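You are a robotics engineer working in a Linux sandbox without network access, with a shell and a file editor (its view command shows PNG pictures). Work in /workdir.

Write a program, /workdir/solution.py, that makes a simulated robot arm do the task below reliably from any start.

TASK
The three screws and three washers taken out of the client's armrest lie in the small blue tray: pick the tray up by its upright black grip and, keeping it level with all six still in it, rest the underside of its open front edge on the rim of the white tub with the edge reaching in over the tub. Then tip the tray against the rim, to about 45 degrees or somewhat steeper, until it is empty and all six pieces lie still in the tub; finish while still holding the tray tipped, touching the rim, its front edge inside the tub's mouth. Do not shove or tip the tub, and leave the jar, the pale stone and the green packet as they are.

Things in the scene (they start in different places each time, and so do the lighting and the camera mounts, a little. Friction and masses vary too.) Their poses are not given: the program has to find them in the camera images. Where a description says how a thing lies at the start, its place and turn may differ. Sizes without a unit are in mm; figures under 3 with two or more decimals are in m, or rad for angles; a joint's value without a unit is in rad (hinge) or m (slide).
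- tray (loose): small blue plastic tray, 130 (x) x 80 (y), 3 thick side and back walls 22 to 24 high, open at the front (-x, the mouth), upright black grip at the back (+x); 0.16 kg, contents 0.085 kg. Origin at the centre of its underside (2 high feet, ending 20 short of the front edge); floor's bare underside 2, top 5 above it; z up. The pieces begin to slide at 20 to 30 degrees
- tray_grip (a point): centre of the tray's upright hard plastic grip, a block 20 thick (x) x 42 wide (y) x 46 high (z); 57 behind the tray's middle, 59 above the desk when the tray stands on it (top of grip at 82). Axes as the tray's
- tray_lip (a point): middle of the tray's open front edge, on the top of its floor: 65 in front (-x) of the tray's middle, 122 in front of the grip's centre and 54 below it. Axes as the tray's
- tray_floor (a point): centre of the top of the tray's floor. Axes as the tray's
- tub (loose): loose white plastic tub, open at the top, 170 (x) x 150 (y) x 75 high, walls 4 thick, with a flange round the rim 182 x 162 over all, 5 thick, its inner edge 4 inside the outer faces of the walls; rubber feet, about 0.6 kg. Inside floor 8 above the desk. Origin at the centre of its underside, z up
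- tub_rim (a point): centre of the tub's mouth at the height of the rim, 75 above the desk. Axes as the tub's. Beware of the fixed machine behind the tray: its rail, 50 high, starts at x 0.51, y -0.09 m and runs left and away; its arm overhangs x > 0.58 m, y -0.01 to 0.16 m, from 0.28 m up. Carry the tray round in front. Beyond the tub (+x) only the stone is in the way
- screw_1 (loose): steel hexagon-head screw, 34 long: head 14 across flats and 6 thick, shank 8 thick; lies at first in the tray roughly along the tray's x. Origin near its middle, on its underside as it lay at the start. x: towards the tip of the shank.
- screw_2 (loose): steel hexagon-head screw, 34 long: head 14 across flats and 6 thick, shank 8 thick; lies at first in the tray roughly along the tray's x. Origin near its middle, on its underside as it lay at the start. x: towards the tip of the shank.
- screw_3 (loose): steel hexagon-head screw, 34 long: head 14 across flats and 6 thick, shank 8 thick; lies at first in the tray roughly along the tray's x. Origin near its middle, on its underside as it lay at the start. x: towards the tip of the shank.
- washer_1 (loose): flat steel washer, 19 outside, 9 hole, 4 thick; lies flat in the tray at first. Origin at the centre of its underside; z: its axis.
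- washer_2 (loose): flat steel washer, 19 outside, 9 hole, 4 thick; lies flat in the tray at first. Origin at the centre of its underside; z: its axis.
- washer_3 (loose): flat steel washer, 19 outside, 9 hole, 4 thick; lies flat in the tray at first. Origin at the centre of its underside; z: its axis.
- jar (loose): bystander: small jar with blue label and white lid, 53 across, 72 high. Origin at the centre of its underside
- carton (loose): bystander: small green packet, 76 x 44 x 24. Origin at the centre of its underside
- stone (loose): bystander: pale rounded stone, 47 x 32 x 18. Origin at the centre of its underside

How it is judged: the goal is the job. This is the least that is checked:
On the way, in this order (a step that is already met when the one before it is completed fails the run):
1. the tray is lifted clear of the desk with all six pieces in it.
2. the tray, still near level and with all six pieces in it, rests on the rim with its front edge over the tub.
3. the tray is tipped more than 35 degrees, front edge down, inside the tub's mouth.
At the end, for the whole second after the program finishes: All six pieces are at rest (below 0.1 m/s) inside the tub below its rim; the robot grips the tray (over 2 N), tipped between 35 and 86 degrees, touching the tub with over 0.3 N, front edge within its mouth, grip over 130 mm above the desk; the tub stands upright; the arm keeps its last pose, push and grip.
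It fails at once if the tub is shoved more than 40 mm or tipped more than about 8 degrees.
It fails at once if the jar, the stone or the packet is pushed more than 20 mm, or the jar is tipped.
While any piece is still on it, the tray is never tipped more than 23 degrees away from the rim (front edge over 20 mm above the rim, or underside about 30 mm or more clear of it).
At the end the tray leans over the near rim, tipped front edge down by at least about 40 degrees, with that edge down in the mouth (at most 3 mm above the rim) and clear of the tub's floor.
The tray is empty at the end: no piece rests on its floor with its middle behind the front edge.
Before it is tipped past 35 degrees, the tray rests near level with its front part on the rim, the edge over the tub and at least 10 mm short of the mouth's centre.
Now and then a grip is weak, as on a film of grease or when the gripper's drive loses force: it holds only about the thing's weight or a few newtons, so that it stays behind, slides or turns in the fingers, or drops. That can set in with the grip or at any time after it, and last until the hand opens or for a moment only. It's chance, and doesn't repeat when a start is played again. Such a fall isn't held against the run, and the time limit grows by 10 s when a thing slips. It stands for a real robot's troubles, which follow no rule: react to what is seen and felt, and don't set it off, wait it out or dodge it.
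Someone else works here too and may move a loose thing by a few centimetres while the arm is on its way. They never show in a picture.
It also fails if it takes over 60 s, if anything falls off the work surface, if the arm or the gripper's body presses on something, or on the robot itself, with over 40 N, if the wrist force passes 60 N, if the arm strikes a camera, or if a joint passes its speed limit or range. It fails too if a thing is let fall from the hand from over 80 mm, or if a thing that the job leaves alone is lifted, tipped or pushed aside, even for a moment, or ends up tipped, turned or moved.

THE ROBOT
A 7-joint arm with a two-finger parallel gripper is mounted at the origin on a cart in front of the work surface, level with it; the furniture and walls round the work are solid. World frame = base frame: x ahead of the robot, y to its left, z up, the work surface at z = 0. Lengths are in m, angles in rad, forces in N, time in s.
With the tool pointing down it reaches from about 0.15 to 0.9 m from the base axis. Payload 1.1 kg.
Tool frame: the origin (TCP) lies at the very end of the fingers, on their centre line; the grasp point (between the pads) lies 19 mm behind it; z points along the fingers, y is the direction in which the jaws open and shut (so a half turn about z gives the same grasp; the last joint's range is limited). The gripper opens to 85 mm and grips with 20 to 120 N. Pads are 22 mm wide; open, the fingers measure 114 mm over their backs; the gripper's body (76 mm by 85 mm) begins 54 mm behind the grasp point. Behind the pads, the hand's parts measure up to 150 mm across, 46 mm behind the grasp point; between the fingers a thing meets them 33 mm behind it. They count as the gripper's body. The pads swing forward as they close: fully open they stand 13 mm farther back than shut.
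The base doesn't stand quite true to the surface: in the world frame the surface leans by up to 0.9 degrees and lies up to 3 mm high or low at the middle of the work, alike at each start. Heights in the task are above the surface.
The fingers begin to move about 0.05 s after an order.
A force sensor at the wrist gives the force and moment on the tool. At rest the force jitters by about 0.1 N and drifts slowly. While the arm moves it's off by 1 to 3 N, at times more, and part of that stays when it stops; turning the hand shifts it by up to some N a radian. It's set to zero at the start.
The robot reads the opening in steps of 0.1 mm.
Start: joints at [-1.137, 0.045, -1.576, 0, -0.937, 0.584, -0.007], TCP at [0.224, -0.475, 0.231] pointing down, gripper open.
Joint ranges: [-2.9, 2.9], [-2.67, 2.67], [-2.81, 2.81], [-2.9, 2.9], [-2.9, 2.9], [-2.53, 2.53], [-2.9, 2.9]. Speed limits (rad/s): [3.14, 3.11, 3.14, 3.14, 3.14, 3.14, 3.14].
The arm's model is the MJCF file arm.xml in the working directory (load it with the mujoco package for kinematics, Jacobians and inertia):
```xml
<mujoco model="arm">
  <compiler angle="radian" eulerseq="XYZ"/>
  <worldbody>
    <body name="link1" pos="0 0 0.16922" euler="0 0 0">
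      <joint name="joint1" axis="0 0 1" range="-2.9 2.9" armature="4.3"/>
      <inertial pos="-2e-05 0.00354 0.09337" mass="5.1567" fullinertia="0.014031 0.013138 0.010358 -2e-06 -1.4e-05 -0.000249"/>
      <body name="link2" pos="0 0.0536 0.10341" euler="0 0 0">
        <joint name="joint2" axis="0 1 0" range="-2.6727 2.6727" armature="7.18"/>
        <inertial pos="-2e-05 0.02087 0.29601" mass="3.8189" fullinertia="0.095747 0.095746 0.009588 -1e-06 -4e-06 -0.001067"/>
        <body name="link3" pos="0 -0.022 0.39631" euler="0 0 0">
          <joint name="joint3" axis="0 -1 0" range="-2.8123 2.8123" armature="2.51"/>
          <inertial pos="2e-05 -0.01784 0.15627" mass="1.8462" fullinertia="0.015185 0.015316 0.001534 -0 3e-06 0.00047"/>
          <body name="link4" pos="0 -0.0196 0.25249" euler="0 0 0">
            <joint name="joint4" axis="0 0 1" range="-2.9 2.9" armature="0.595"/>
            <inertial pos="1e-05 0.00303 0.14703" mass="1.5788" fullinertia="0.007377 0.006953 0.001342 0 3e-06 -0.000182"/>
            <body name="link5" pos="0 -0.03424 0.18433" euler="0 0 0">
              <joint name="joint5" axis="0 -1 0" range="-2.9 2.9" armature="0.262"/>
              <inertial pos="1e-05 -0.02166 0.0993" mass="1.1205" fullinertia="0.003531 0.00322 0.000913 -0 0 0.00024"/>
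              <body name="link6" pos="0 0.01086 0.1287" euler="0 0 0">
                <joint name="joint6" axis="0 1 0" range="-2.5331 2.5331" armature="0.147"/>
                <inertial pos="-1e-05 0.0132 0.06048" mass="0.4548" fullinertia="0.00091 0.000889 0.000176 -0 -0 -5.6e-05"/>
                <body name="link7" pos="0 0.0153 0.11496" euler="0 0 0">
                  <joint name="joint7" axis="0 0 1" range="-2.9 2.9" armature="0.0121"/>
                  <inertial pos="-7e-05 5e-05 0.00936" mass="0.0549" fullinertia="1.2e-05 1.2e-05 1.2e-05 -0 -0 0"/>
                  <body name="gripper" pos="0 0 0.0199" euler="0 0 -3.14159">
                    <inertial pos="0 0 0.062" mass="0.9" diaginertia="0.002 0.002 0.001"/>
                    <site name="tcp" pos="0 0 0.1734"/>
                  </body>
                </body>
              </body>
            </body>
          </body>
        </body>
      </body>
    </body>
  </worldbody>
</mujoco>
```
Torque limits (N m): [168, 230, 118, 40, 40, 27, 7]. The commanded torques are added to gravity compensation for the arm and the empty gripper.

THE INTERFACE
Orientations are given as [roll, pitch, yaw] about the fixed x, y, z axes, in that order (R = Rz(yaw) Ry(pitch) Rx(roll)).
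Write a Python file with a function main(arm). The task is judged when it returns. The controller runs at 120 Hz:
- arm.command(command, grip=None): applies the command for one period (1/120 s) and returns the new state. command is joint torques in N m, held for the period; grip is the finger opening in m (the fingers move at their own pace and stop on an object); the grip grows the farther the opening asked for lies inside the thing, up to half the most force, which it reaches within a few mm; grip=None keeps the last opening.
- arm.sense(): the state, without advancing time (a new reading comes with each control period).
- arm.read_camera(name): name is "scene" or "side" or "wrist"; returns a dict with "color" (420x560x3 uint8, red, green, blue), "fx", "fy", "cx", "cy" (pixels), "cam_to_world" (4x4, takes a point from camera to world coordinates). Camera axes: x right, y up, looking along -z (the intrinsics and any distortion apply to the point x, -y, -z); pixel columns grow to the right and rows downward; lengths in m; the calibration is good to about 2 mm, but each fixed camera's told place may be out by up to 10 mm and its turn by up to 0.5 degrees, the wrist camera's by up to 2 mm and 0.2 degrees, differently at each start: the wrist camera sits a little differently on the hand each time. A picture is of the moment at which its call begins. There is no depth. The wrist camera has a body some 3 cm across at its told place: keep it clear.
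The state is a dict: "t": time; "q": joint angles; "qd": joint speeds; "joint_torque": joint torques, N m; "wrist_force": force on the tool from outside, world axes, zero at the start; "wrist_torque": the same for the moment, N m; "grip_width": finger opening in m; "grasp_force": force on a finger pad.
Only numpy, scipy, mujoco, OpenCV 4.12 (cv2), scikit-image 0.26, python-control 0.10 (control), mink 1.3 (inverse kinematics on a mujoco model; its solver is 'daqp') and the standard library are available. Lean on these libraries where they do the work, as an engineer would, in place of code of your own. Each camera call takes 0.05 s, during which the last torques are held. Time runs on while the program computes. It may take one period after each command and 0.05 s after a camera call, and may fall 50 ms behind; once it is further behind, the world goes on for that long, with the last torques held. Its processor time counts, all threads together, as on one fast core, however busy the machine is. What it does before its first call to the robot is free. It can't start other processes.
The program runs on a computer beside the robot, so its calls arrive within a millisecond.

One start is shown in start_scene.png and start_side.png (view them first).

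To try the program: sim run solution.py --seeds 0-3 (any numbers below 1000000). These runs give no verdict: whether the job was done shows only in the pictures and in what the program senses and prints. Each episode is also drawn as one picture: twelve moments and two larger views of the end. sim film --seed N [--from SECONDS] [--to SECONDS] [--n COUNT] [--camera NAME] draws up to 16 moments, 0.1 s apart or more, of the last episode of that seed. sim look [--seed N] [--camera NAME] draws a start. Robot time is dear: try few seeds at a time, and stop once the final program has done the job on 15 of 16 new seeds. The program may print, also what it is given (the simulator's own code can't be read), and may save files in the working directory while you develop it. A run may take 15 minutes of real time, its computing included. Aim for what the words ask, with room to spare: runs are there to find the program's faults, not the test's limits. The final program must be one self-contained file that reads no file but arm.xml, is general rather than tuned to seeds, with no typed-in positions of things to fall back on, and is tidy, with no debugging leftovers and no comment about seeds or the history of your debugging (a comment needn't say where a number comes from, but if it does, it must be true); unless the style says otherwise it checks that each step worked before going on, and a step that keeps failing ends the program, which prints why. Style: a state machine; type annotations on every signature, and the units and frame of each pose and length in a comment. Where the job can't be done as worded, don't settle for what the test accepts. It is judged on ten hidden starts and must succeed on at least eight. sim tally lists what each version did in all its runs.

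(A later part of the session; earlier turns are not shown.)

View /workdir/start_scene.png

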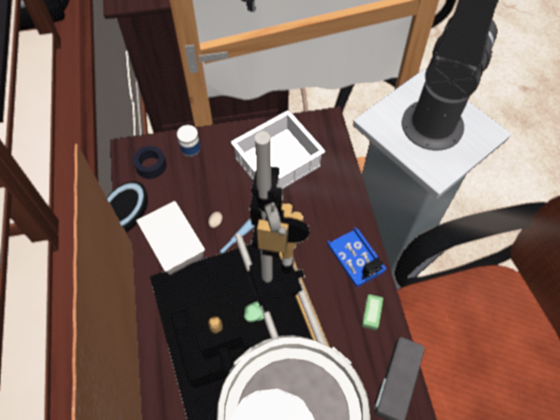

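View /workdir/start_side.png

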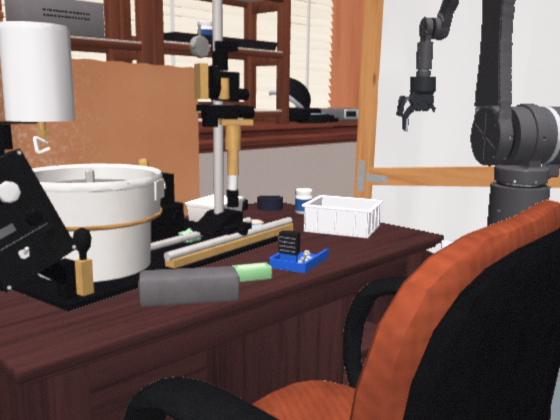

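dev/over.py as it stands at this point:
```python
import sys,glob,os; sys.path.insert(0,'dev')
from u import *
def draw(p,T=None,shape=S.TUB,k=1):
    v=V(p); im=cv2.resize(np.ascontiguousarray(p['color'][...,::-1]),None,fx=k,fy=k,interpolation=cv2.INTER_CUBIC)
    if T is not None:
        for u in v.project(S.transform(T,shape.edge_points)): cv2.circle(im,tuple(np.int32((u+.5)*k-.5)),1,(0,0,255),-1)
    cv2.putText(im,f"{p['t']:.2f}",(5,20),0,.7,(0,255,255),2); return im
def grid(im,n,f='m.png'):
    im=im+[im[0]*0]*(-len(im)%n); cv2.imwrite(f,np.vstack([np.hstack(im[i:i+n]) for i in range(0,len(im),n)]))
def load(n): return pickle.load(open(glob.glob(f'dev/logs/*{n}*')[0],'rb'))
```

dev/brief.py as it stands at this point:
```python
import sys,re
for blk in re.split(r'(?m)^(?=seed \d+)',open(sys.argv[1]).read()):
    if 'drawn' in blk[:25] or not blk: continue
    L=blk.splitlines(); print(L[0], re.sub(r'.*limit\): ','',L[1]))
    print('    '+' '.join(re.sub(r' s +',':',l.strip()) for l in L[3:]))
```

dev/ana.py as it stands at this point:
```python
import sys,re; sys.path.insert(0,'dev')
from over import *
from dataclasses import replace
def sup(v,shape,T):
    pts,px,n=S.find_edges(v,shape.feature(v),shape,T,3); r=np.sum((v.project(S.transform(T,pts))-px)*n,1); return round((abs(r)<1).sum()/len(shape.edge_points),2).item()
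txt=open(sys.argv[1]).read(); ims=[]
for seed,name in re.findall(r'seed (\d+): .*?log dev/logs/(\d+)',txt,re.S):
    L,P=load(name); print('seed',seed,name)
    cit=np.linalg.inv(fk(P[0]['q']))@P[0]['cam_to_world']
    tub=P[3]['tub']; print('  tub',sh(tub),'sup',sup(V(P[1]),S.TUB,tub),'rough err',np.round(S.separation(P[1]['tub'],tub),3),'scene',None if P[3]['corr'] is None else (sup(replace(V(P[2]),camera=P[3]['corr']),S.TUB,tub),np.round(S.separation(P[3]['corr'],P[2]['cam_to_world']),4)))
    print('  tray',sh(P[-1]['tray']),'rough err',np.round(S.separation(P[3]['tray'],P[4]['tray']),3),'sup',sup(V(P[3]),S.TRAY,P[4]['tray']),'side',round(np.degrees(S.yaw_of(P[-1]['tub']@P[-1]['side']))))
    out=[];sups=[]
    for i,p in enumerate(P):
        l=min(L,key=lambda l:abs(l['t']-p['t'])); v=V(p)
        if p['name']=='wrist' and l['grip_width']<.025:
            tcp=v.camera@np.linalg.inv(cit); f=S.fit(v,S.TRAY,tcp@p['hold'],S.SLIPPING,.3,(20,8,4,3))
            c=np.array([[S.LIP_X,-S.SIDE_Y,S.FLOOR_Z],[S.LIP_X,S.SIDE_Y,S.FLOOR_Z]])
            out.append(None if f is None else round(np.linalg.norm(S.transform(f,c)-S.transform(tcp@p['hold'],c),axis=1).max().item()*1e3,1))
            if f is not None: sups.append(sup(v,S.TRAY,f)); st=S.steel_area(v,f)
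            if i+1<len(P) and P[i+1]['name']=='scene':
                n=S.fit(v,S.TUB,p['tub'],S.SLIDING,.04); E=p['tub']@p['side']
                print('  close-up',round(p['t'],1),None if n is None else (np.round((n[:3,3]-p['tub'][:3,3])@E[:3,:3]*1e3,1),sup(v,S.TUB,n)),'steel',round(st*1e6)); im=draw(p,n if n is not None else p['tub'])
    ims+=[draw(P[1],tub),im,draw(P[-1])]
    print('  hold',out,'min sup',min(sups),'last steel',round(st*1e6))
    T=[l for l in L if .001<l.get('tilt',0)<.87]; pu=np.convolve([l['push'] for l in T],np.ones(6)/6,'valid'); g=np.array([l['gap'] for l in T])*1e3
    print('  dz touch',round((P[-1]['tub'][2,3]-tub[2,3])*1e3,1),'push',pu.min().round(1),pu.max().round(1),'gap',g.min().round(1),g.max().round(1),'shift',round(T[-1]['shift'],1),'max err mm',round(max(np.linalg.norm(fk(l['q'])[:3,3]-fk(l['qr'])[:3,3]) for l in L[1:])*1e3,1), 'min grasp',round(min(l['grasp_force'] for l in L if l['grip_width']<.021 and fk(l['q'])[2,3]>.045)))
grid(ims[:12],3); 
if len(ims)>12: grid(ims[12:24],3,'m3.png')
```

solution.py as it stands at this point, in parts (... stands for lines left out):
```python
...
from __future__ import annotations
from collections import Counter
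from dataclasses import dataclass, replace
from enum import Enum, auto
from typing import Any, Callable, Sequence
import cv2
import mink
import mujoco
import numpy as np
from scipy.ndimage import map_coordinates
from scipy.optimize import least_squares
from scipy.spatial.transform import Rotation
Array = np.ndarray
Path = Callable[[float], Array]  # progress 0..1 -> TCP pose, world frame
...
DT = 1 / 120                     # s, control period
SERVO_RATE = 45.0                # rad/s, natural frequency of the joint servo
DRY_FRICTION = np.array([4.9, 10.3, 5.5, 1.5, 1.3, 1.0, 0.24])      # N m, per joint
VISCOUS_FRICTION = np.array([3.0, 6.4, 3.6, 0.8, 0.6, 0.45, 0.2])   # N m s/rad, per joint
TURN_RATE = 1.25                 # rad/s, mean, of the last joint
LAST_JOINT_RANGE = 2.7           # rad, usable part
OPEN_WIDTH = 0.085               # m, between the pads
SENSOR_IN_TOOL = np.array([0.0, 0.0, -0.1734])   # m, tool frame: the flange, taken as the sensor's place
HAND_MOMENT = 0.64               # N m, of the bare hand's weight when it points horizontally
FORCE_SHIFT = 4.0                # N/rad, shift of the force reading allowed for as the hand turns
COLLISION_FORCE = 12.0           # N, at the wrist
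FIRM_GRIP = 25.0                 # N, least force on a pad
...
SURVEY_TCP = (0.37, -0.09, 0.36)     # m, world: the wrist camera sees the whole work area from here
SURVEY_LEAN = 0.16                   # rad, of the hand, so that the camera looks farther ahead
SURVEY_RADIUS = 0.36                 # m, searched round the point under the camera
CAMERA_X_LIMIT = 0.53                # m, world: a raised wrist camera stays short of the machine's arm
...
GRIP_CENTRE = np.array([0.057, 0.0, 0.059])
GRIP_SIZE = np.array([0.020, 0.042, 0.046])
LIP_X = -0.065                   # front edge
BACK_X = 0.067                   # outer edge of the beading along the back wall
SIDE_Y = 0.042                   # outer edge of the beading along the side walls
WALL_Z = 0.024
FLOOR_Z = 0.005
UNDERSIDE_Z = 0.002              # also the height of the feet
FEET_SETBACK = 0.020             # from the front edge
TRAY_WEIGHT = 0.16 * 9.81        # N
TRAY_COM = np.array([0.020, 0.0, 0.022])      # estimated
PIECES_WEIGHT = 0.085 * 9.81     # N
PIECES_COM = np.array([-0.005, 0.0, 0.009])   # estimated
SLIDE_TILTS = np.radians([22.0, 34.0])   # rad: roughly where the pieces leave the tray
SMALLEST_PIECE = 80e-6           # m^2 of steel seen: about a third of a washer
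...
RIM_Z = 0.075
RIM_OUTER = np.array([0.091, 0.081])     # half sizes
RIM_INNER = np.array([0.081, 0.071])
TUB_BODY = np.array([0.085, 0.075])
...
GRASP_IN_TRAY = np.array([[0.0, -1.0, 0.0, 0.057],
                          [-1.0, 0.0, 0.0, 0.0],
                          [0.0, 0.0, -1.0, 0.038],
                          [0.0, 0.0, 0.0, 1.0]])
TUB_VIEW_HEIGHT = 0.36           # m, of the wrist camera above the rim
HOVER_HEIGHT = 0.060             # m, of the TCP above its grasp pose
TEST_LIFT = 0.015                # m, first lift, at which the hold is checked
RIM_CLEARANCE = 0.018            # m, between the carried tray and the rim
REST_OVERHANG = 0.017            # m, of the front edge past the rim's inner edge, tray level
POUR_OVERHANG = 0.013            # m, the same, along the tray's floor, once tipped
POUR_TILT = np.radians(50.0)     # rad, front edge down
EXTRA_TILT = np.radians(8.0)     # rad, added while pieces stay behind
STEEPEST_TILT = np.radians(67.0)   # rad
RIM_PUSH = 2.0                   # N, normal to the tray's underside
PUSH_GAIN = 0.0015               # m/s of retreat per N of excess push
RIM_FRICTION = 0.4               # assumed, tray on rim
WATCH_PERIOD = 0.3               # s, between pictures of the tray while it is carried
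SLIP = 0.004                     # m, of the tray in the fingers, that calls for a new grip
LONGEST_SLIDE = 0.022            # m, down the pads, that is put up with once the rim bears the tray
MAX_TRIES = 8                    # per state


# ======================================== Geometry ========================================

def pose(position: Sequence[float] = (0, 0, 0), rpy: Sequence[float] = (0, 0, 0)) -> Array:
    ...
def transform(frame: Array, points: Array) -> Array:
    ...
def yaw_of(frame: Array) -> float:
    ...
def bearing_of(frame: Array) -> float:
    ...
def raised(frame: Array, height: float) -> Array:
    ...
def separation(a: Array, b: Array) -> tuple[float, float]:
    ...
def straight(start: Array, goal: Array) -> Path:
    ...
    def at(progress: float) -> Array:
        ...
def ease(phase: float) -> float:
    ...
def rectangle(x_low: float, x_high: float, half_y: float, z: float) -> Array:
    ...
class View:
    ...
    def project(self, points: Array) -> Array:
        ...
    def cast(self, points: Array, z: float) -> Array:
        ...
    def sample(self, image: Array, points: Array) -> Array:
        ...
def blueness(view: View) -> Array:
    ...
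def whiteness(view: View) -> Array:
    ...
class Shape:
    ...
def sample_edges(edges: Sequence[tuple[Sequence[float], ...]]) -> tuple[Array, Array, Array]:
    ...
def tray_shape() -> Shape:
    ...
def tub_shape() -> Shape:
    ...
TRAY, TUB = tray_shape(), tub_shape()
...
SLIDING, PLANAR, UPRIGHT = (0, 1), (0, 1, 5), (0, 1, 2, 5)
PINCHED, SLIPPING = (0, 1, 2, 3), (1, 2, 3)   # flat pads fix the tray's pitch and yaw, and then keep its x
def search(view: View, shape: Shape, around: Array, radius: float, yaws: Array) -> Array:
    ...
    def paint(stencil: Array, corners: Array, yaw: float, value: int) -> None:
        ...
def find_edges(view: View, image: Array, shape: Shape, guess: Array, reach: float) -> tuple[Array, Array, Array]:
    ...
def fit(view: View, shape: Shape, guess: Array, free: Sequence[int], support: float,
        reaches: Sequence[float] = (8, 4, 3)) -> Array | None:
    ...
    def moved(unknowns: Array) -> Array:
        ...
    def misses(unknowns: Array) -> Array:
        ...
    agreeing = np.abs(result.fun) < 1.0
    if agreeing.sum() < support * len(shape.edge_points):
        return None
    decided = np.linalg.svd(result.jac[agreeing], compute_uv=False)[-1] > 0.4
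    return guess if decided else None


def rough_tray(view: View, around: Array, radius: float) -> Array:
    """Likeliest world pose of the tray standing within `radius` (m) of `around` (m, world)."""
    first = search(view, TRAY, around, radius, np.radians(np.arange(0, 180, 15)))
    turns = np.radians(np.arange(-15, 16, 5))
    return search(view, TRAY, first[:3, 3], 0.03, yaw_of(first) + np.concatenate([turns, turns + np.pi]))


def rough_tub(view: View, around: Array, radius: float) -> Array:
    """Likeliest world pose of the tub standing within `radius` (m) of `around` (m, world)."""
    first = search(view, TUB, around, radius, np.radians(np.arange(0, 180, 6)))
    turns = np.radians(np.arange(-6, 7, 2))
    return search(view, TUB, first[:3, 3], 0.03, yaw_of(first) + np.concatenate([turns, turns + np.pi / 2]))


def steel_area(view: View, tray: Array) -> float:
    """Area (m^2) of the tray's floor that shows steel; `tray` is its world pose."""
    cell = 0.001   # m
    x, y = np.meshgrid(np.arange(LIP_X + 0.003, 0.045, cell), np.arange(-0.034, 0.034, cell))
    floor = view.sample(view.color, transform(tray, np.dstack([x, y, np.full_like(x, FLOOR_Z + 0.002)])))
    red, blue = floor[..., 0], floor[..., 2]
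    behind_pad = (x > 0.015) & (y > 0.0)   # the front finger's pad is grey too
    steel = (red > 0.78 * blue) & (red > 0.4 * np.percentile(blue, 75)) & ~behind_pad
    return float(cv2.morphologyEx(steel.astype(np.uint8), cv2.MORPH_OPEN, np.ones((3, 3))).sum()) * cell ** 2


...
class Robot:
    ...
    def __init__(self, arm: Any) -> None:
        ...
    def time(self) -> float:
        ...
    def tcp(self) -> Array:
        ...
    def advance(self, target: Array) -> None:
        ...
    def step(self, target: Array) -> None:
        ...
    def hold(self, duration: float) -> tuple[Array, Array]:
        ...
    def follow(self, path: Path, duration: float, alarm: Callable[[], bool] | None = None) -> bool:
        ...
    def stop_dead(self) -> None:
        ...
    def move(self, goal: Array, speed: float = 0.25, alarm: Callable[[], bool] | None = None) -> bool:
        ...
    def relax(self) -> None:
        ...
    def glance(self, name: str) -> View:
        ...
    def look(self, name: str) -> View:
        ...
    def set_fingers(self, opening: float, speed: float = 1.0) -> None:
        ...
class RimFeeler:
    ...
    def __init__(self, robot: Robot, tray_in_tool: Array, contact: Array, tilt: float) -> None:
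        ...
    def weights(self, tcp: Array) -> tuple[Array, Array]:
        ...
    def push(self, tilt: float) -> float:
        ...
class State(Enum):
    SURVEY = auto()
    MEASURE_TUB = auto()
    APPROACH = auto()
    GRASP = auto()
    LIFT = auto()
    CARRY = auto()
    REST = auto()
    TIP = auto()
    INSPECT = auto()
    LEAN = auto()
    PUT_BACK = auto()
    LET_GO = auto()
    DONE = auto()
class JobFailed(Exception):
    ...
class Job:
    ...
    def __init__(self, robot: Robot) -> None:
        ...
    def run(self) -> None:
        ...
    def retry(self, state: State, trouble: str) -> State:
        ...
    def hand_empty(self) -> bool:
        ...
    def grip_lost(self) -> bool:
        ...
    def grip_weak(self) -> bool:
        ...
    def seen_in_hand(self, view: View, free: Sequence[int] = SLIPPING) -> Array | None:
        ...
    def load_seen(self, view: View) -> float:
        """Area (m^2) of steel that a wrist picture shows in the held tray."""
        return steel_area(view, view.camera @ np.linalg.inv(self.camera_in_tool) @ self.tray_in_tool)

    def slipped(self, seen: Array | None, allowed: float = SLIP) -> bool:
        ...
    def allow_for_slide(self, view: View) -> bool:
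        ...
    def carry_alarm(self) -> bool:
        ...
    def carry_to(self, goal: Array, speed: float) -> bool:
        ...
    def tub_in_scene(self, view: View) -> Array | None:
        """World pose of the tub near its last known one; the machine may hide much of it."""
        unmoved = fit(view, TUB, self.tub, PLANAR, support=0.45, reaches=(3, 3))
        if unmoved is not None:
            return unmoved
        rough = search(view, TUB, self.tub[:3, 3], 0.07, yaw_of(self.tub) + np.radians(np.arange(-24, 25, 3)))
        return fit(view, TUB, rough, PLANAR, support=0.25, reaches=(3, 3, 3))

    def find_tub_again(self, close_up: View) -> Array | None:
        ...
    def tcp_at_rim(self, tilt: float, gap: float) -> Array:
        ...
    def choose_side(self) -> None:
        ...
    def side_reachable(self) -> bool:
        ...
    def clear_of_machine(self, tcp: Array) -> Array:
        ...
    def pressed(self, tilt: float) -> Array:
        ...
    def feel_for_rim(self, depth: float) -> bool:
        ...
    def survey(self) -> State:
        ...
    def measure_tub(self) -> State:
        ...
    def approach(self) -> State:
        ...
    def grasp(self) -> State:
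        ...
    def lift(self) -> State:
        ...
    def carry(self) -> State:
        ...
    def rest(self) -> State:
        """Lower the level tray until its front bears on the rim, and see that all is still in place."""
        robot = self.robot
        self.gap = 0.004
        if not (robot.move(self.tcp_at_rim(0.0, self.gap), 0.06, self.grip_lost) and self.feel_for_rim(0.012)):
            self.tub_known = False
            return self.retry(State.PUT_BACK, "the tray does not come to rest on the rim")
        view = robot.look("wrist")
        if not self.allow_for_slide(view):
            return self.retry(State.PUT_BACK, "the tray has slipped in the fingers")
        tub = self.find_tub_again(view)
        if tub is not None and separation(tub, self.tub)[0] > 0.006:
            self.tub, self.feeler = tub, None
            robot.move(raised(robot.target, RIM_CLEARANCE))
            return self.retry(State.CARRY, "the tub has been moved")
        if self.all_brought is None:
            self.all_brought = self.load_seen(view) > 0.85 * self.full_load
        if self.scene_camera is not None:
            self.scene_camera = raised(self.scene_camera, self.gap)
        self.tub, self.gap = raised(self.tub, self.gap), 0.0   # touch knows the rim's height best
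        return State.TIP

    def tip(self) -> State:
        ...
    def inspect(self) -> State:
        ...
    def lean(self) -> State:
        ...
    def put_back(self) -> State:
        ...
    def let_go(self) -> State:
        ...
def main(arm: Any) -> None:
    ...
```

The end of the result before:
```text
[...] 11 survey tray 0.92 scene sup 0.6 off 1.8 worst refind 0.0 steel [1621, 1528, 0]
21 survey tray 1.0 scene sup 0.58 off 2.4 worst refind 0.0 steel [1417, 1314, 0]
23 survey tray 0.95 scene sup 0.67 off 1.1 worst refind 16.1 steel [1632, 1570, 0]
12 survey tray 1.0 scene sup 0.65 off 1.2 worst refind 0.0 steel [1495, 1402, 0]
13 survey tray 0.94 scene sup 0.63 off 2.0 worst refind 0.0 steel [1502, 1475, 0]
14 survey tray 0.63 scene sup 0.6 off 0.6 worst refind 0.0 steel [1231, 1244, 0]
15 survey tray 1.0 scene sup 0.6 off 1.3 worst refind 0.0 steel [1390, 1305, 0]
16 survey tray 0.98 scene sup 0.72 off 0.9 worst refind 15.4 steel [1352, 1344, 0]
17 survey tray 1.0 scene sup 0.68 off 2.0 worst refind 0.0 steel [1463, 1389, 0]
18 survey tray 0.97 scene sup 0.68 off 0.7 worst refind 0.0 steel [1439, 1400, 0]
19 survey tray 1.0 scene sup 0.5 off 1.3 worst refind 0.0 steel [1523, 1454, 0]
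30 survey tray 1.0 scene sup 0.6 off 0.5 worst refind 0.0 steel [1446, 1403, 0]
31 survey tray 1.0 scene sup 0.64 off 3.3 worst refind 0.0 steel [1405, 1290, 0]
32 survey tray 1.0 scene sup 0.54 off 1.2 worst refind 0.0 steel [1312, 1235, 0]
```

```bash
cd /workdir; python - <<'E'
s=open('solution.py').read()
def rep(a,b):
    global s
    assert s.count(a)==1,(s.count(a),a); s=s.replace(a,b)
rep("""        unmoved = fit(view, TUB, self.tub, PLANAR, support=0.45, reaches=(3, 3))
        if unmoved is not None:
            return unmoved
""","")
rep("""        return fit(view, TUB, rough, PLANAR, support=0.25, reaches=(3, 3, 3))""","""        fits = [fit(view, TUB, guess, PLANAR, support=0.25, reaches=(3, 3, 3)) for guess in (self.tub, rough)]
        return max((tub for tub in fits if tub is not None), key=lambda tub: agreement(view, TUB, tub),
                   default=None)""")
rep("def rough_tray(",'''def agreement(view: View, shape: Shape, guess: Array) -> int:
    """How many of the shape's edge points, at world pose `guess`, lie on an edge in the picture."""
    points, pixels, _ = find_edges(view, shape.feature(view), shape, guess, 3)
    return int(np.sum(np.linalg.norm(view.project(transform(guess, points)) - pixels, axis=1) < 1.0))


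def rough_tray(''')
open('solution.py','w').write(s)
E
python - <<'E'
import sys,re,glob; sys.path.insert(0,'dev')
from over import *
from dataclasses import replace
import inspect
src=inspect.getsource(S.steel_area); F={}
for th in (.68,.72,.78):
    ns=dict(S.__dict__); exec(src.replace('0.78',str(th)),ns); F[th]=ns['steel_area']
rng=np.random.default_rng(0); j=S.Job(None)
for f in ('out2','out3','out4'):
  for seed,name in re.findall(r'seed (\d+): .*?log dev/logs/(\d+)',open(f'dev/{f}.txt').read(),re.S):
    L,P=load(name)
    p=[p for p in P if p['name']=='scene'][-1]; sv=replace(V(p),camera=p['corr']); j.tub=p['tub']; ref=j.tub_in_scene(sv); errs=[]
    for k in range(14):
        a=rng.uniform(0,6.3) if k>5 else k*np.pi/2; d=rng.uniform(.008,.06); j.tub=p['tub']@S.pose((d*np.cos(a),d*np.sin(a),0),(0,0,rng.uniform(-.3,.3)*(k>5)))
        g=j.tub_in_scene(sv); errs.append(99 if g is None else round(S.separation(g,ref)[0]*1e3,1))
    w=[q for q in P if q['name']=='wrist' and min(L,key=lambda l:abs(l['t']-q['t']))['grip_width']<.025]
    A=lambda th,q:F[th](V(q),fk(q['q'])@w[-2]['hold'])
    print(seed,'worst refind',max(errs),{th:(round(A(th,w[-2])/A(th,w[0]),2),round(A(th,w[-1])*1e6)) for th in F})
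E
```

```text
5 worst refind 0.0 {0.68: (0.95, 0), 0.72: (0.96, 0), 0.78: (0.97, 0)}
11 worst refind 0.0 {0.68: (0.95, 0), 0.72: (0.95, 0), 0.78: (0.95, 0)}
21 worst refind 0.0 {0.68: (0.95, 0), 0.72: (0.95, 0), 0.78: (0.93, 0)}
23 worst refind 0.0 {0.68: (0.97, 0), 0.72: (0.96, 0), 0.78: (0.98, 0)}
12 worst refind 0.0 {0.68: (0.89, 0), 0.72: (0.89, 0), 0.78: (0.89, 0)}
13 worst refind 0.0 {0.68: (0.97, 0), 0.72: (0.98, 0), 0.78: (0.97, 0)}
14 worst refind 0.0 {0.68: (1.01, 0), 0.72: (1.0, 0), 0.78: (1.01, 0)}
15 worst refind 0.0 {0.68: (0.95, 0), 0.72: (0.95, 0), 0.78: (0.96, 0)}
16 worst refind 0.0 {0.68: (0.98, 0), 0.72: (0.99, 0), 0.78: (0.99, 0)}
17 worst refind 0.0 {0.68: (0.93, 0), 0.72: (0.94, 0), 0.78: (0.94, 0)}
18 worst refind 0.0 {0.68: (0.96, 0), 0.72: (0.97, 0), 0.78: (0.99, 0)}
19 worst refind 0.0 {0.68: (0.88, 0), 0.72: (0.89, 0), 0.78: (0.9, 0)}
30 worst refind 0.0 {0.68: (0.92, 0), 0.72: (0.93, 0), 0.78: (0.95, 0)}
31 worst refind 0.0 {0.68: (0.9, 0), 0.72: (0.91, 0), 0.78: (0.92, 0)}
32 worst refind 0.0 {0.68: (0.94, 0), 0.72: (0.94, 0), 0.78: (0.94, 0)}
```

```bash
cd /workdir; sed -i 's/> 0.85 \* self.full_load/> 0.8 * self.full_load/' solution.py; sed -n '420,$p' solution.py; awk 'length>120' solution.py; python -m pyflakes solution.py 2>/dev/null
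```

```text
        return force, moment

    def follow(self, path: Path, duration: float, alarm: Callable[[], bool] | None = None) -> bool:
        """Run along `path`.  Brakes and returns False on a collision or when `alarm` says so."""
        limit = max(COLLISION_FORCE, np.linalg.norm(self.state["wrist_force"]) + 6.0)
        phase, rate, braking, missed = 0.0, 1.0, False, 0
        while phase < 1.0 and rate > 0.0:
            for _ in range(missed):   # periods that went by while `alarm` took a picture
                phase += rate * DT / duration
                self.advance(path(ease(phase)))
            phase += rate * DT / duration
            self.step(path(ease(phase)))
            if np.linalg.norm(self.state["wrist_force"]) > limit:
                self.stop_dead()
                return False
            stamp = self.time
            braking = braking or (alarm is not None and alarm())
            missed = round((self.time - stamp) / DT)
            rate -= braking * DT / 0.25
        return not braking

    def stop_dead(self) -> None:
        """Drop the reference onto the arm's present pose."""
        self.reference.update(self.state["q"])
        self.speed, self.integral, self.target = np.zeros(7), np.zeros(7), self.tcp()
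        self.hold(0.1)

    def move(self, goal: Array, speed: float = 0.25, alarm: Callable[[], bool] | None = None) -> bool:
        """Straight to the TCP pose `goal` (world frame) at a mean `speed` (m/s) or less."""
        distance, angle = separation(self.target, goal)
        swing = abs(bearing_of(goal) - bearing_of(self.target))   # the last joint turns by this too
        duration = 0.3 + max(distance / speed, (angle + swing) / TURN_RATE)
        return self.follow(straight(self.target, goal), duration, alarm)

    def relax(self) -> None:
        """Leave the arm to its joints' friction, which holds it stiller than a frozen servo torque."""
        self.integral[:] = 0.0
        self.state = self.arm.command(np.zeros(7), self.opening)

    def glance(self, name: str) -> View:
        """A picture taken at once, whatever the arm is doing."""
        shot = self.arm.read_camera(name)
        self.state = self.arm.sense()
        return View(shot["color"].astype(np.float32), np.array([shot["fx"], shot["fy"]]),
                    np.array([shot["cx"], shot["cy"]]), np.array(shot["cam_to_world"]))

    def look(self, name: str) -> View:
        """A picture taken with the arm at rest."""
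        self.hold(0.06)
        self.relax()
        return self.glance(name)

    def set_fingers(self, opening: float, speed: float = 1.0) -> None:
        """Run the fingers to `opening` (m) at `speed` (m/s) or less, and wait until they rest.

        The pads swing forward as they close, so the hand gives way upwards when it feels the desk.
        """
        steps = int(abs(opening - self.opening) / (speed * DT)) + 2
        for width in np.linspace(self.opening, opening, steps):
            self.opening = float(width)
            self.step(raised(self.target, 4e-4 * np.clip(self.state["wrist_force"][2] - 4.0, 0, 15) * DT))
        self.hold(0.08)
        for _ in range(30):
            width = self.state["grip_width"]
            self.hold(0.08)
            if abs(self.state["grip_width"] - width) < 3e-4:
                break


# ========================================= The job ========================================

class RimFeeler:
    """Estimates the push between tray and rim, along the tray's z.

    The wrist force answers truly at once but shifts as the hand turns.  The wrist moment does not
    shift, but gives the push only while the tray slides.  So the force is used, and the moment
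    corrects its zero, no faster than turning can have shifted it.
    """

    def __init__(self, robot: Robot, tray_in_tool: Array, contact: Array, tilt: float) -> None:
        """Zero with the tray free at `tilt` (rad).  `contact` (m, world) is on the rim's inner edge."""
        self.robot, self.tray_in_tool, self.contact, self.tilt = robot, tray_in_tool, contact, tilt
        self.shift = 0.0   # N
        force, moment = robot.hold(0.2)
        weight, weight_moment = self.weights(robot.tcp())
        self.force_zero, self.moment_zero = force - weight, moment - weight_moment   # world axes

    def weights(self, tcp: Array) -> tuple[Array, Array]:
        """The part of wrist force and moment (world axes) due to weights, at a TCP pose (world)."""
        tray, sensor = tcp @ self.tray_in_tool, transform(tcp, SENSOR_IN_TOOL)
        pieces = PIECES_WEIGHT * np.interp(self.tilt, SLIDE_TILTS, (1, 0))
        lever = (HAND_MOMENT * tcp[:3, 2] + TRAY_WEIGHT * (transform(tray, TRAY_COM) - sensor)
                 + pieces * (transform(tray, PIECES_COM) - sensor))
        return np.array([0.0, 0.0, -pieces]), np.array([-lever[1], lever[0], 0.0])

    def push(self, tilt: float) -> float:
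        """The push (N) now, with the tray tipped by `tilt` (rad)."""
        most = FORCE_SHIFT * abs(tilt - self.tilt)
        self.tilt = tilt
        state, tcp = self.robot.state, self.robot.tcp()
        axes = (tcp @ self.tray_in_tool)[:3, :3]
        weight, weight_moment = self.weights(tcp)
        by_force = (state["wrist_force"] - self.force_zero - weight) @ axes[:, 2] - self.shift
        lever = (transform(tcp, SENSOR_IN_TOOL) - self.contact) @ axes
        by_moment = ((state["wrist_torque"] - self.moment_zero - weight_moment) @ axes[:, 1]
                     / (lever[0] + RIM_FRICTION * lever[2]))
        self.shift += most * np.clip(by_force - by_moment, -1.0, 1.0)
        return float(by_force)


class State(Enum):
    SURVEY = auto()
    MEASURE_TUB = auto()
    APPROACH = auto()
    GRASP = auto()
    LIFT = auto()
    CARRY = auto()
    REST = auto()
    TIP = auto()
    INSPECT = auto()
    LEAN = auto()
    PUT_BACK = auto()
    LET_GO = auto()
    DONE = auto()


class JobFailed(Exception):
    """The job cannot go on; the message says why."""


class Job:
    """One method per state; each does its step, checks it and names the next state."""

    def __init__(self, robot: Robot) -> None:
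        self.robot = robot
        self.trouble = "none"                  # the latest reason for repeating a step
        self.tray = np.eye(4)                  # world pose, where it last stood on the desk
        self.tub = np.eye(4)                   # world pose
        self.tub_known = False
        self.scene_camera: Array | None = None   # world pose, corrected to agree with the wrist camera
        self.camera_in_tool = np.eye(4)        # wrist camera's pose, tool frame
        self.tray_in_tool = np.linalg.inv(GRASP_IN_TRAY)   # tray's pose, tool frame
        self.next_watch = 0.0                  # s, when the carried tray is next looked at
        self.side = np.eye(4)                  # tub frame: the chosen rim's inner edge, x pointing outwards
        self.tilt = 0.0                        # rad, front edge down
        self.gap = 0.0                         # m, commanded between tray and rim, along the tray's z
        self.feeler: RimFeeler | None = None   # set while the tray is at the rim
        self.push = 0.0                        # N, on the rim
        self.full_load: float | None = None    # m^2 of steel seen in the tray when first gripped
        self.all_brought: bool | None = None   # whether as much was seen when it first rested on the rim

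    def run(self) -> None:
        steps = {State.SURVEY: self.survey, State.MEASURE_TUB: self.measure_tub, State.APPROACH: self.approach,
                 State.GRASP: self.grasp, State.LIFT: self.lift, State.CARRY: self.carry, State.REST: self.rest,
                 State.TIP: self.tip, State.INSPECT: self.inspect, State.LEAN: self.lean,
                 State.PUT_BACK: self.put_back, State.LET_GO: self.let_go}
        visits: Counter[State] = Counter()
        state = State.SURVEY
        while state is not State.DONE:
            visits[state] += 1
            if visits[state] > MAX_TRIES:
                raise JobFailed(f"{state.name} was tried {MAX_TRIES} times; last trouble: {self.trouble}")
            print(f"{self.robot.time:5.1f} s  {state.name}")
            state = steps[state]()
        if not self.all_brought:
            raise JobFailed("the tray is empty, but some pieces seem to have left it before it reached the rim")

    def retry(self, state: State, trouble: str) -> State:
        self.trouble = trouble
        print(f"{self.robot.time:5.1f} s    {trouble}")
        return state

    # ---- Checks ----

    def hand_empty(self) -> bool:
        return self.robot.state["grip_width"] < GRIP_SIZE[0] - 0.005

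    def grip_lost(self) -> bool:
        """True if the pads no longer lie flat on the grip."""
        return abs(self.robot.state["grip_width"] - GRIP_SIZE[0]) > 0.003

    def grip_weak(self) -> bool:
        return self.grip_lost() or self.robot.state["grasp_force"] < FIRM_GRIP

    def seen_in_hand(self, view: View, free: Sequence[int] = SLIPPING) -> Array | None:
        """The tray's pose in the tool frame, or None if it is not square between the pads."""
        tcp = view.camera @ np.linalg.inv(self.camera_in_tool)
        for slide in (0.0, 0.010, 0.020):   # m, down the pads
            tray = fit(view, TRAY, tcp @ self.tray_in_tool @ pose((0, 0, -slide)), free,
                       support=0.3, reaches=(14, 6, 3, 3))
            if tray is not None:
                return np.linalg.inv(tcp) @ tray
        return None

    def load_seen(self, view: View) -> float:
        """Area (m^2) of steel that a wrist picture shows in the held tray."""
        return steel_area(view, view.camera @ np.linalg.inv(self.camera_in_tool) @ self.tray_in_tool)

    def slipped(self, seen: Array | None, allowed: float = SLIP) -> bool:
        """True if `seen` (tray pose, tool frame) puts the front edge over `allowed` (m) out of place."""
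        if seen is None:
            return True
        corners = np.array([[LIP_X, -SIDE_Y, FLOOR_Z], [LIP_X, SIDE_Y, FLOOR_Z]])
        shifts = transform(seen, corners) - transform(self.tray_in_tool, corners)
        return bool(np.linalg.norm(shifts, axis=1).max() > allowed)

    def allow_for_slide(self, view: View) -> bool:
        """At the rim: take over a straight slide down the pads.  False if the tray sits any worse."""
        seen = self.seen_in_hand(view)
        if seen is None:
            return False
        if self.slipped(seen):
            slide = -float((np.linalg.inv(self.tray_in_tool) @ seen)[2, 3])   # m, tray frame
            self.tray_in_tool = self.tray_in_tool @ pose((0, 0, -slide))
            self.gap -= slide
            print(f"{self.robot.time:5.1f} s    the tray has slid {1000 * slide:.0f} mm down the pads")
        in_all = -(GRASP_IN_TRAY @ self.tray_in_tool)[2, 3]
        return in_all < LONGEST_SLIDE and not self.slipped(seen, 2 * SLIP)

    def carry_alarm(self) -> bool:
        """True if the grip feels weak, or if a picture, now and then, shows the tray slipping."""
        if self.grip_weak():
            return True
        if self.robot.time < self.next_watch:
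            return False
        self.next_watch = self.robot.time + WATCH_PERIOD
        return self.slipped(self.seen_in_hand(self.robot.glance("wrist")))

    def carry_to(self, goal: Array, speed: float) -> bool:
        """Carry the tray to the TCP pose `goal` (world).  After a scare, goes on only if all is well."""
        for _ in range(3):
            self.next_watch = self.robot.time + WATCH_PERIOD / 2
            if self.robot.move(goal, speed, self.carry_alarm):
                return True
            if self.grip_weak() or self.slipped(self.seen_in_hand(self.robot.look("wrist"))):
                break
        return False

    def tub_in_scene(self, view: View) -> Array | None:
        """World pose of the tub near its last known one; the machine may hide much of it."""
        rough = search(view, TUB, self.tub[:3, 3], 0.07, yaw_of(self.tub) + np.radians(np.arange(-24, 25, 3)))
        fits = [fit(view, TUB, guess, PLANAR, support=0.25, reaches=(3, 3, 3)) for guess in (self.tub, rough)]
        return max((tub for tub in fits if tub is not None), key=lambda tub: agreement(view, TUB, tub),
                   default=None)

    def find_tub_again(self, close_up: View) -> Array | None:
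        """World pose of the tub now, from the scene camera and a wrist picture taken at its rim."""
        afar = None
        if self.scene_camera is not None:
            afar = self.tub_in_scene(replace(self.robot.look("scene"), camera=self.scene_camera))
        guess = self.tub if afar is None else afar
        near = fit(close_up, TUB, guess, SLIDING, support=0.04)
        return near if near is not None and separation(near, guess)[0] < 0.005 else afar

    # ---- Poses ----

    def tcp_at_rim(self, tilt: float, gap: float) -> Array:
        """TCP pose (world) with the tray tipped by `tilt` (rad), `gap` (m) clear of the rim.

        The tray is drawn back a little as it tips, so that friction always acts the same way.
        """
        overhang = float(np.interp(tilt, (0, POUR_TILT), (REST_OVERHANG, POUR_OVERHANG)))
        on_feet = max(0.0, UNDERSIDE_Z - (FEET_SETBACK - overhang) * np.tan(tilt))
        tray = (self.tub @ self.side @ pose(rpy=(0, -tilt, 0))
                @ pose((-LIP_X - overhang, 0, gap + on_feet - UNDERSIDE_Z)))
        return tray @ np.linalg.inv(self.tray_in_tool)

    def choose_side(self) -> None:
        """Take a rim on the robot's side of the tub that the wrist can turn to, clear of the machine."""
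        towards = self.tray[:2, 3] / 3 - self.tub[:2, 3]   # m, world: to a point between base and tray
        sides = [pose(rpy=(0, 0, k * np.pi / 2)) @ pose((RIM_INNER[k % 2], 0, RIM_Z)) for k in range(4)]
        sides.sort(key=lambda side: -(self.tub @ side)[:2, 0] @ towards)
        for side in sides[:2]:
            self.side = side
            if self.side_reachable():
                return
        raise JobFailed("no rim of the tub can be reached with the tray")

    def side_reachable(self) -> bool:
        tcp = self.tcp_at_rim(0.0, RIM_CLEARANCE)
        wrist_turn = np.angle(np.exp(1j * (yaw_of(tcp) - bearing_of(tcp))))
        return abs(wrist_turn) < LAST_JOINT_RANGE and (tcp @ self.camera_in_tool)[0, 3] < CAMERA_X_LIMIT

    def clear_of_machine(self, tcp: Array) -> Array:
        """The TCP pose (world) drawn back until the wrist camera is short of the machine's arm."""
        return pose((min(0.0, CAMERA_X_LIMIT - (tcp @ self.camera_in_tool)[0, 3]), 0, 0)) @ tcp

    # ---- Touch ----

    def pressed(self, tilt: float) -> Array:
        """TCP pose (world) for the next period at `tilt` (rad), regulating the push on the rim."""
        self.tilt, self.push = tilt, self.feeler.push(tilt)
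        self.gap += np.clip(PUSH_GAIN * (self.push - RIM_PUSH), -0.004, 0.008) * DT
        return self.tcp_at_rim(tilt, self.gap)

    def feel_for_rim(self, depth: float) -> bool:
        """From just clear of the rim, close in by at most `depth` (m) until the tray bears steadily."""
        self.feeler = RimFeeler(self.robot, self.tray_in_tool, (self.tub @ self.side)[:3, 3], self.tilt)
        lowest, deadline = self.gap - depth, self.robot.time + 6.0
        bearing = 0.0   # s
        while self.gap > lowest and self.robot.time < deadline and not self.grip_lost():
            self.robot.step(self.pressed(self.tilt))
            bearing = bearing + DT if self.push > 0.5 * RIM_PUSH else 0.0
            if bearing > 0.45:
                return True
        return False

    # ---- States ----

    def survey(self) -> State:
        """Find the tub and the tray roughly, from high above."""
        robot = self.robot
        if not robot.move(pose(SURVEY_TCP, (np.pi, -SURVEY_LEAN, 0)), speed=0.3):
            raise JobFailed("the arm met something on its way to look at the desk")
        view = robot.look("wrist")
        self.camera_in_tool = np.linalg.inv(robot.tcp()) @ view.camera
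        below = view.camera[:3, 3] * (1, 1, 0)
        tray = fit(view, TRAY, rough_tray(view, below, SURVEY_RADIUS), PLANAR, support=0.35)
        if tray is None:
            return self.retry(State.SURVEY, "the tray is not seen standing upright")
        self.tray, self.tub = tray, rough_tub(view, below, SURVEY_RADIUS)
        return State.MEASURE_TUB

    def measure_tub(self) -> State:
        """Measure the tub from straight above, and set the scene camera right by it."""
        robot = self.robot
        above = pose(self.tub[:3, 3] + (0, 0, RIM_Z + TUB_VIEW_HEIGHT), (np.pi, -0.11, 0))
        if not robot.move(self.clear_of_machine(above @ pose(-self.camera_in_tool[:3, 3]))):
            raise JobFailed("the arm met something on its way to look at the tub")
        view, scene = robot.look("wrist"), robot.look("scene")
        tub = fit(view, TUB, rough_tub(view, self.tub[:3, 3], 0.08), UPRIGHT, support=0.42, reaches=(5, 3, 3))
        if tub is None:
            return self.retry(State.SURVEY, "the tub is not seen standing upright")
        self.tub, self.tub_known, self.scene_camera = tub, True, None
        seen = self.tub_in_scene(scene)
        if seen is not None and separation(seen, tub)[0] < 0.045:
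            self.scene_camera = tub @ np.linalg.inv(seen) @ scene.camera
        return State.APPROACH

    def approach(self) -> State:
        """Bring the open hand over the grip, coming in under the machine's arm from the front."""
        robot = self.robot
        hover = raised(self.tray @ GRASP_IN_TRAY, HOVER_HEIGHT)
        from_above = robot.target[2, 3] > hover[2, 3] + 0.02
        if not robot.move(self.clear_of_machine(hover) if from_above else hover):
            raise JobFailed("the arm met something on its way to the tray")
        view = robot.look("wrist")
        tray = fit(view, TRAY, rough_tray(view, self.tray[:3, 3], 0.08), UPRIGHT, support=0.5)
        if tray is None:
            robot.move(self.clear_of_machine(robot.target))
            return self.retry(State.SURVEY, "the tray is not seen standing upright")
        self.tray = tray
        distance, angle = separation(robot.target, raised(tray @ GRASP_IN_TRAY, HOVER_HEIGHT))
        return State.GRASP if distance < 0.015 and angle < 0.1 else State.APPROACH

    def grasp(self) -> State:
        """Lower the fingers round the grip, look once more, and close them."""
        robot = self.robot
        reached = robot.move(self.tray @ GRASP_IN_TRAY, speed=0.07)
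        tray = fit(robot.look("wrist"), TRAY, self.tray, PLANAR, support=0.4) if reached else None
        if tray is None or separation(tray, self.tray)[0] > 0.004:
            return self.retry(State.LET_GO, "the grip is not between the fingers")
        robot.set_fingers(GRIP_SIZE[0] + 0.008)
        robot.set_fingers(GRIP_SIZE[0] - 0.010, speed=0.04)
        self.tray_in_tool = np.linalg.inv(GRASP_IN_TRAY)
        view = robot.look("wrist")
        seen = self.seen_in_hand(view, PINCHED)
        if self.grip_weak() or self.slipped(seen, 2 * SLIP):
            return self.retry(State.LET_GO, "the fingers did not close firmly on the grip")
        self.tray_in_tool = seen
        if self.full_load is None:
            self.full_load = self.load_seen(view)
        return State.LIFT

    def lift(self) -> State:
        """Lift a little, see that the tray comes along, then rise to carrying height."""
        robot = self.robot
        self.choose_side()
        if (not self.carry_to(raised(robot.target, TEST_LIFT), speed=0.06)
                or self.slipped(self.seen_in_hand(robot.look("wrist")))):
            return self.retry(State.PUT_BACK, "the tray does not come with the hand")
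        rise = self.tcp_at_rim(0.0, RIM_CLEARANCE)[2, 3] - robot.target[2, 3]
        if not self.carry_to(self.clear_of_machine(raised(robot.target, rise)), speed=0.15):
            return self.retry(State.PUT_BACK, "the grip gives as the tray is raised")
        return State.CARRY

    def carry(self) -> State:
        """Carry the tray level until its front edge is above the rim, and see that it is."""
        robot = self.robot
        goal = self.tcp_at_rim(0.0, RIM_CLEARANCE)
        self.carry_to(goal, speed=0.25)
        if separation(robot.target, goal)[0] > 0.010 or self.grip_lost():
            return self.retry(State.PUT_BACK, "the grip gives as the tray is carried")
        view = robot.look("wrist")
        if not self.allow_for_slide(view):
            return self.retry(State.PUT_BACK, "the tray has slipped in the fingers")
        tub = self.find_tub_again(view)
        if tub is None:
            self.tub_known = False
            return self.retry(State.PUT_BACK, "the tub is not where it was")
        self.tub = tub
        if np.linalg.norm((self.tcp_at_rim(0.0, 0.0) - goal)[:2, 3]) > 0.010:
            if not self.side_reachable():
                self.choose_side()
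            return self.retry(State.CARRY, "the tub has been moved")
        return State.REST

    def rest(self) -> State:
        """Lower the level tray until its front bears on the rim, and see that all is still in place."""
        robot = self.robot
        self.gap = 0.004
        if not (robot.move(self.tcp_at_rim(0.0, self.gap), 0.06, self.grip_lost) and self.feel_for_rim(0.012)):
            self.tub_known = False
            return self.retry(State.PUT_BACK, "the tray does not come to rest on the rim")
        view = robot.look("wrist")
        if not self.allow_for_slide(view):
            return self.retry(State.PUT_BACK, "the tray has slipped in the fingers")
        tub = self.find_tub_again(view)
        if tub is not None and separation(tub, self.tub)[0] > 0.006:
            self.tub, self.feeler = tub, None
            robot.move(raised(robot.target, RIM_CLEARANCE))
            return self.retry(State.CARRY, "the tub has been moved")
        if self.all_brought is None:
            self.all_brought = self.load_seen(view) > 0.8 * self.full_load
        if self.scene_camera is not None:
            self.scene_camera = raised(self.scene_camera, self.gap)
        self.tub, self.gap = raised(self.tub, self.gap), 0.0   # touch knows the rim's height best
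        return State.TIP

    def tip(self) -> State:
        """Tip the tray about the rim's inner edge, keeping it pressed there.

        A grip that is weak but holds is no reason to stop: the rim now bears the tray.
        """
        start, goal = self.tilt, max(POUR_TILT, self.tilt + EXTRA_TILT)
        if not self.robot.follow(lambda progress: self.pressed(start + progress * (goal - start)),
                                 0.8 + (goal - start) / 0.27, lambda: self.grip_lost() or abs(self.gap) > 0.007):
            self.tub_known = False
            return self.retry(State.PUT_BACK, "the tray slips or loses the rim as it is tipped")
        self.robot.hold(0.3)
        return State.INSPECT

    def inspect(self) -> State:
        """See that the tray is empty; if it is not, tip it further."""
        view = self.robot.look("wrist")
        if not self.allow_for_slide(view):
            return self.retry(State.PUT_BACK, "the tray has slipped in the fingers")
        if self.load_seen(view) < SMALLEST_PIECE:
            return State.LEAN
        if self.tilt + EXTRA_TILT > STEEPEST_TILT:
            raise JobFailed("pieces stay in the tray however steeply it is tipped")
        return self.retry(State.TIP, "pieces are left in the tray")

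    def lean(self) -> State:
        """Ease off the rim to zero the force sensor, then lean on it again with a known push."""
        self.gap += 0.001
        if not (self.robot.move(self.tcp_at_rim(self.tilt, self.gap)) and self.feel_for_rim(0.005)):
            return self.retry(State.PUT_BACK, "the tipped tray does not bear on the rim")
        self.robot.relax()
        return State.DONE

    def put_back(self) -> State:
        """Set the tray down where it stood, so that it can be gripped afresh."""
        robot = self.robot
        if self.feeler is not None and not self.hand_empty():
            edge = self.tub @ self.side
            from_edge = np.linalg.inv(edge) @ robot.target   # TCP pose, frame of the rim's inner edge
            robot.follow(lambda u: raised(edge @ pose(rpy=(0, u * self.tilt, 0)) @ from_edge, 0.006 * u),
                         0.3 + self.tilt / 0.6, self.hand_empty)
        self.tilt, self.feeler = 0.0, None
        home = self.tray @ GRASP_IN_TRAY
        height = robot.target[2, 3] - home[2, 3]
        legs = [(home, 0.03)]   # TCP pose (world) and speed (m/s); the last leg may meet the desk early
        if height > 2 * TEST_LIFT:
            legs.insert(0, (raised(home, 2 * TEST_LIFT), 0.15))
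        if separation(robot.target, raised(home, height))[0] > 0.03:   # the tray may hang low by the tub
            legs[:0] = [(raised(robot.target, RIM_CLEARANCE), 0.15),
                        (self.clear_of_machine(raised(home, height + RIM_CLEARANCE)), 0.25)]
        for goal, speed in legs:
            if self.hand_empty():
                return self.retry(State.LET_GO, "the tray has dropped")
            robot.move(goal, speed, self.hand_empty)
        return State.LET_GO

    def let_go(self) -> State:
        """Open the hand and lift it clear of the grip."""
        robot = self.robot
        robot.set_fingers(OPEN_WIDTH)
        hover = raised(self.tray @ GRASP_IN_TRAY, HOVER_HEIGHT)
        if self.tub_known and np.linalg.norm(robot.target[:2, 3] - hover[:2, 3]) < 0.02:
            robot.move(hover, speed=0.15)
            return State.APPROACH
        robot.move(self.clear_of_machine(raised(robot.target, HOVER_HEIGHT)), speed=0.15)
        return State.SURVEY


def main(arm: Any) -> None:
    try:
        Job(Robot(arm)).run()
        print("Done: the tray is empty and leans on the rim.")
    except JobFailed as failure:
        print(f"Stopped: {failure}.")
```

```bash
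cd /workdir; python - <<'E'
s=open('solution.py').read()
def rep(a,b):
    global s
    assert s.count(a)==1,(s.count(a),a); s=s.replace(a,b)
rep("SLIP = 0.004  ","SLIP = 0.006  ")
rep("        if self.slipped(seen):\n            slide","        if self.slipped(seen, 0.6 * SLIP):\n            slide")
rep("return in_all < LONGEST_SLIDE and not self.slipped(seen, 2 * SLIP)","return in_all < LONGEST_SLIDE and not self.slipped(seen)")
rep("in_all = -(GRASP_IN_TRAY @ self.tray_in_tool)[2, 3]","in_all = -(GRASP_IN_TRAY @ self.tray_in_tool)[2, 3]   # m, tray frame: below where it was to be gripped")
rep("separation(tray, self.tray)[0] > 0.004","separation(tray, self.tray)[0] > 0.006")
rep("def hand_empty(self) -> bool:\n",'def hand_empty(self) -> bool:\n        """True if the fingers have closed further than the grip would let them."""\n')
rep("def grip_weak(self) -> bool:\n",'def grip_weak(self) -> bool:\n        """True if the grip is lost, or pressed only lightly."""\n')
rep("def side_reachable(self) -> bool:\n",'def side_reachable(self) -> bool:\n        """True if the last joint\'s range and the machine allow the hand at the chosen rim."""\n')
open('solution.py','w').write(s)
E
python - <<'E'
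import sys,re; sys.path.insert(0,'dev')
from over import *
o=[]
for f in ('out2','out3','out4','out5'):
  for name in re.findall(r'log dev/logs/(\d+)',open(f'dev/{f}.txt').read()):
    L,P=load(name); p=[p for p in P if p['name']=='wrist' and fk(p['q'])[2,3]<.045 and min(L,key=lambda l:abs(l['t']-p['t']))['grip_width']>.08][-1]
    o.append(round(S.separation(S.fit(V(p),S.TRAY,p['tray'],S.PLANAR,.4),p['tray'])[0]*1e3,1))
print(o)
E
sim run solution.py --seeds 100-107 > dev/fin1.txt; python dev/brief.py dev/fin1.txt; grep drawn dev/fin1.txt
```

```text
[0.3, 1.2, 0.6, 1.0, 0.9, 1.0, 1.1, 0.7, 0.7, 0.7, 0.7, 0.6, 0.8, 0.8, 0.2, 0.6, 0.6]
seed 100: ran (21.86 s, 0.17 s of it while the program computed) {'wrist_N': 13.98, 'joint_speed': 0.59}
    0.0:SURVEY 2.0:MEASURE_TUB 3.5:APPROACH 6.0:GRASP 8.6:LIFT 10.1:CARRY 12.2:REST 14.9:TIP 19.2:INSPECT 19.3:LEAN Done: the tray is empty and leans on the rim.
seed 101: ran (22.49 s, 0.19 s of it while the program computed) {'wrist_N': 13.17, 'joint_speed': 0.65}
    0.0:SURVEY 2.0:MEASURE_TUB 3.6:APPROACH 5.7:APPROACH 6.2:GRASP 8.8:LIFT 10.4:CARRY 13.0:REST 15.6:TIP 19.9:INSPECT 20.0:LEAN Done: the tray is empty and leans on the rim.
seed 102: ran (22.4 s, 0.18 s of it while the program computed) {'wrist_N': 13.34, 'joint_speed': 0.59}
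    0.0:SURVEY 2.0:MEASURE_TUB 3.5:APPROACH 6.1:GRASP 8.7:LIFT 10.2:CARRY 12.7:REST 15.4:TIP 19.8:INSPECT 19.9:LEAN Done: the tray is empty and leans on the rim.
seed 103: ran (21.78 s, 0.18 s of it while the program computed) {'wrist_N': 18.49, 'joint_speed': 0.65}
    0.0:SURVEY 2.0:MEASURE_TUB 3.6:APPROACH 5.8:GRASP 8.4:LIFT 9.9:CARRY 12.3:REST 14.8:TIP 19.1:INSPECT 19.3:LEAN Done: the tray is empty and leans on the rim.
seed 104: ran (25.47 s, 0.17 s of it while the program computed) {'wrist_N': 14.4, 'joint_speed': 0.62}
    0.0:SURVEY 2.0:MEASURE_TUB 3.4:APPROACH 5.3:GRASP 7.9:the fingers did not close firmly on the grip 7.9:LET_GO 9.3:APPROACH 9.7:GRASP 12.3:LIFT 13.8:CARRY 15.9:REST 18.5:TIP 22.9:INSPECT 23.0:LEAN Done: the tray is empty and leans on the rim.
seed 105: ran (21.95 s, 0.17 s of it while the program computed) {'wrist_N': 13.92, 'joint_speed': 0.6}
    0.0:SURVEY 2.0:MEASURE_TUB 3.6:APPROACH 6.1:GRASP 8.7:LIFT 10.2:CARRY 12.3:REST 14.9:TIP 19.3:INSPECT 19.4:LEAN Done: the tray is empty and leans on the rim.
seed 106: ran (21.86 s, 0.2 s of it while the program computed) {'wrist_N': 12.67, 'joint_speed': 0.64}
    0.0:SURVEY 2.0:MEASURE_TUB 3.7:APPROACH 6.0:GRASP 8.6:LIFT 10.1:CARRY 12.3:REST 14.9:TIP 19.3:INSPECT 19.4:LEAN Done: the tray is empty and leans on the rim.
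seed 107: ran (21.84 s, 0.2 s of it while the program computed) {'wrist_N': 12.32, 'joint_speed': 0.63}
    0.0:SURVEY 2.0:MEASURE_TUB 3.4:APPROACH 5.7:GRASP 8.3:LIFT 9.8:CARRY 11.9:REST 14.9:TIP 19.2:INSPECT 19.4:LEAN Done: the tray is empty and leans on the rim.
seed 100 drawn, picture: /workdir/pics/film_34_100.png
seed 101 drawn, picture: /workdir/pics/film_34_101.png
seed 102 drawn, picture: /workdir/pics/film_34_102.png
seed 103 drawn, picture: /workdir/pics/film_34_103.png
seed 104 drawn, picture: /workdir/pics/film_34_104.png
seed 105 drawn, picture: /workdir/pics/film_34_105.png
seed 106 drawn, picture: /workdir/pics/film_34_106.png
seed 107 drawn, picture: /workdir/pics/film_34_107.png
```

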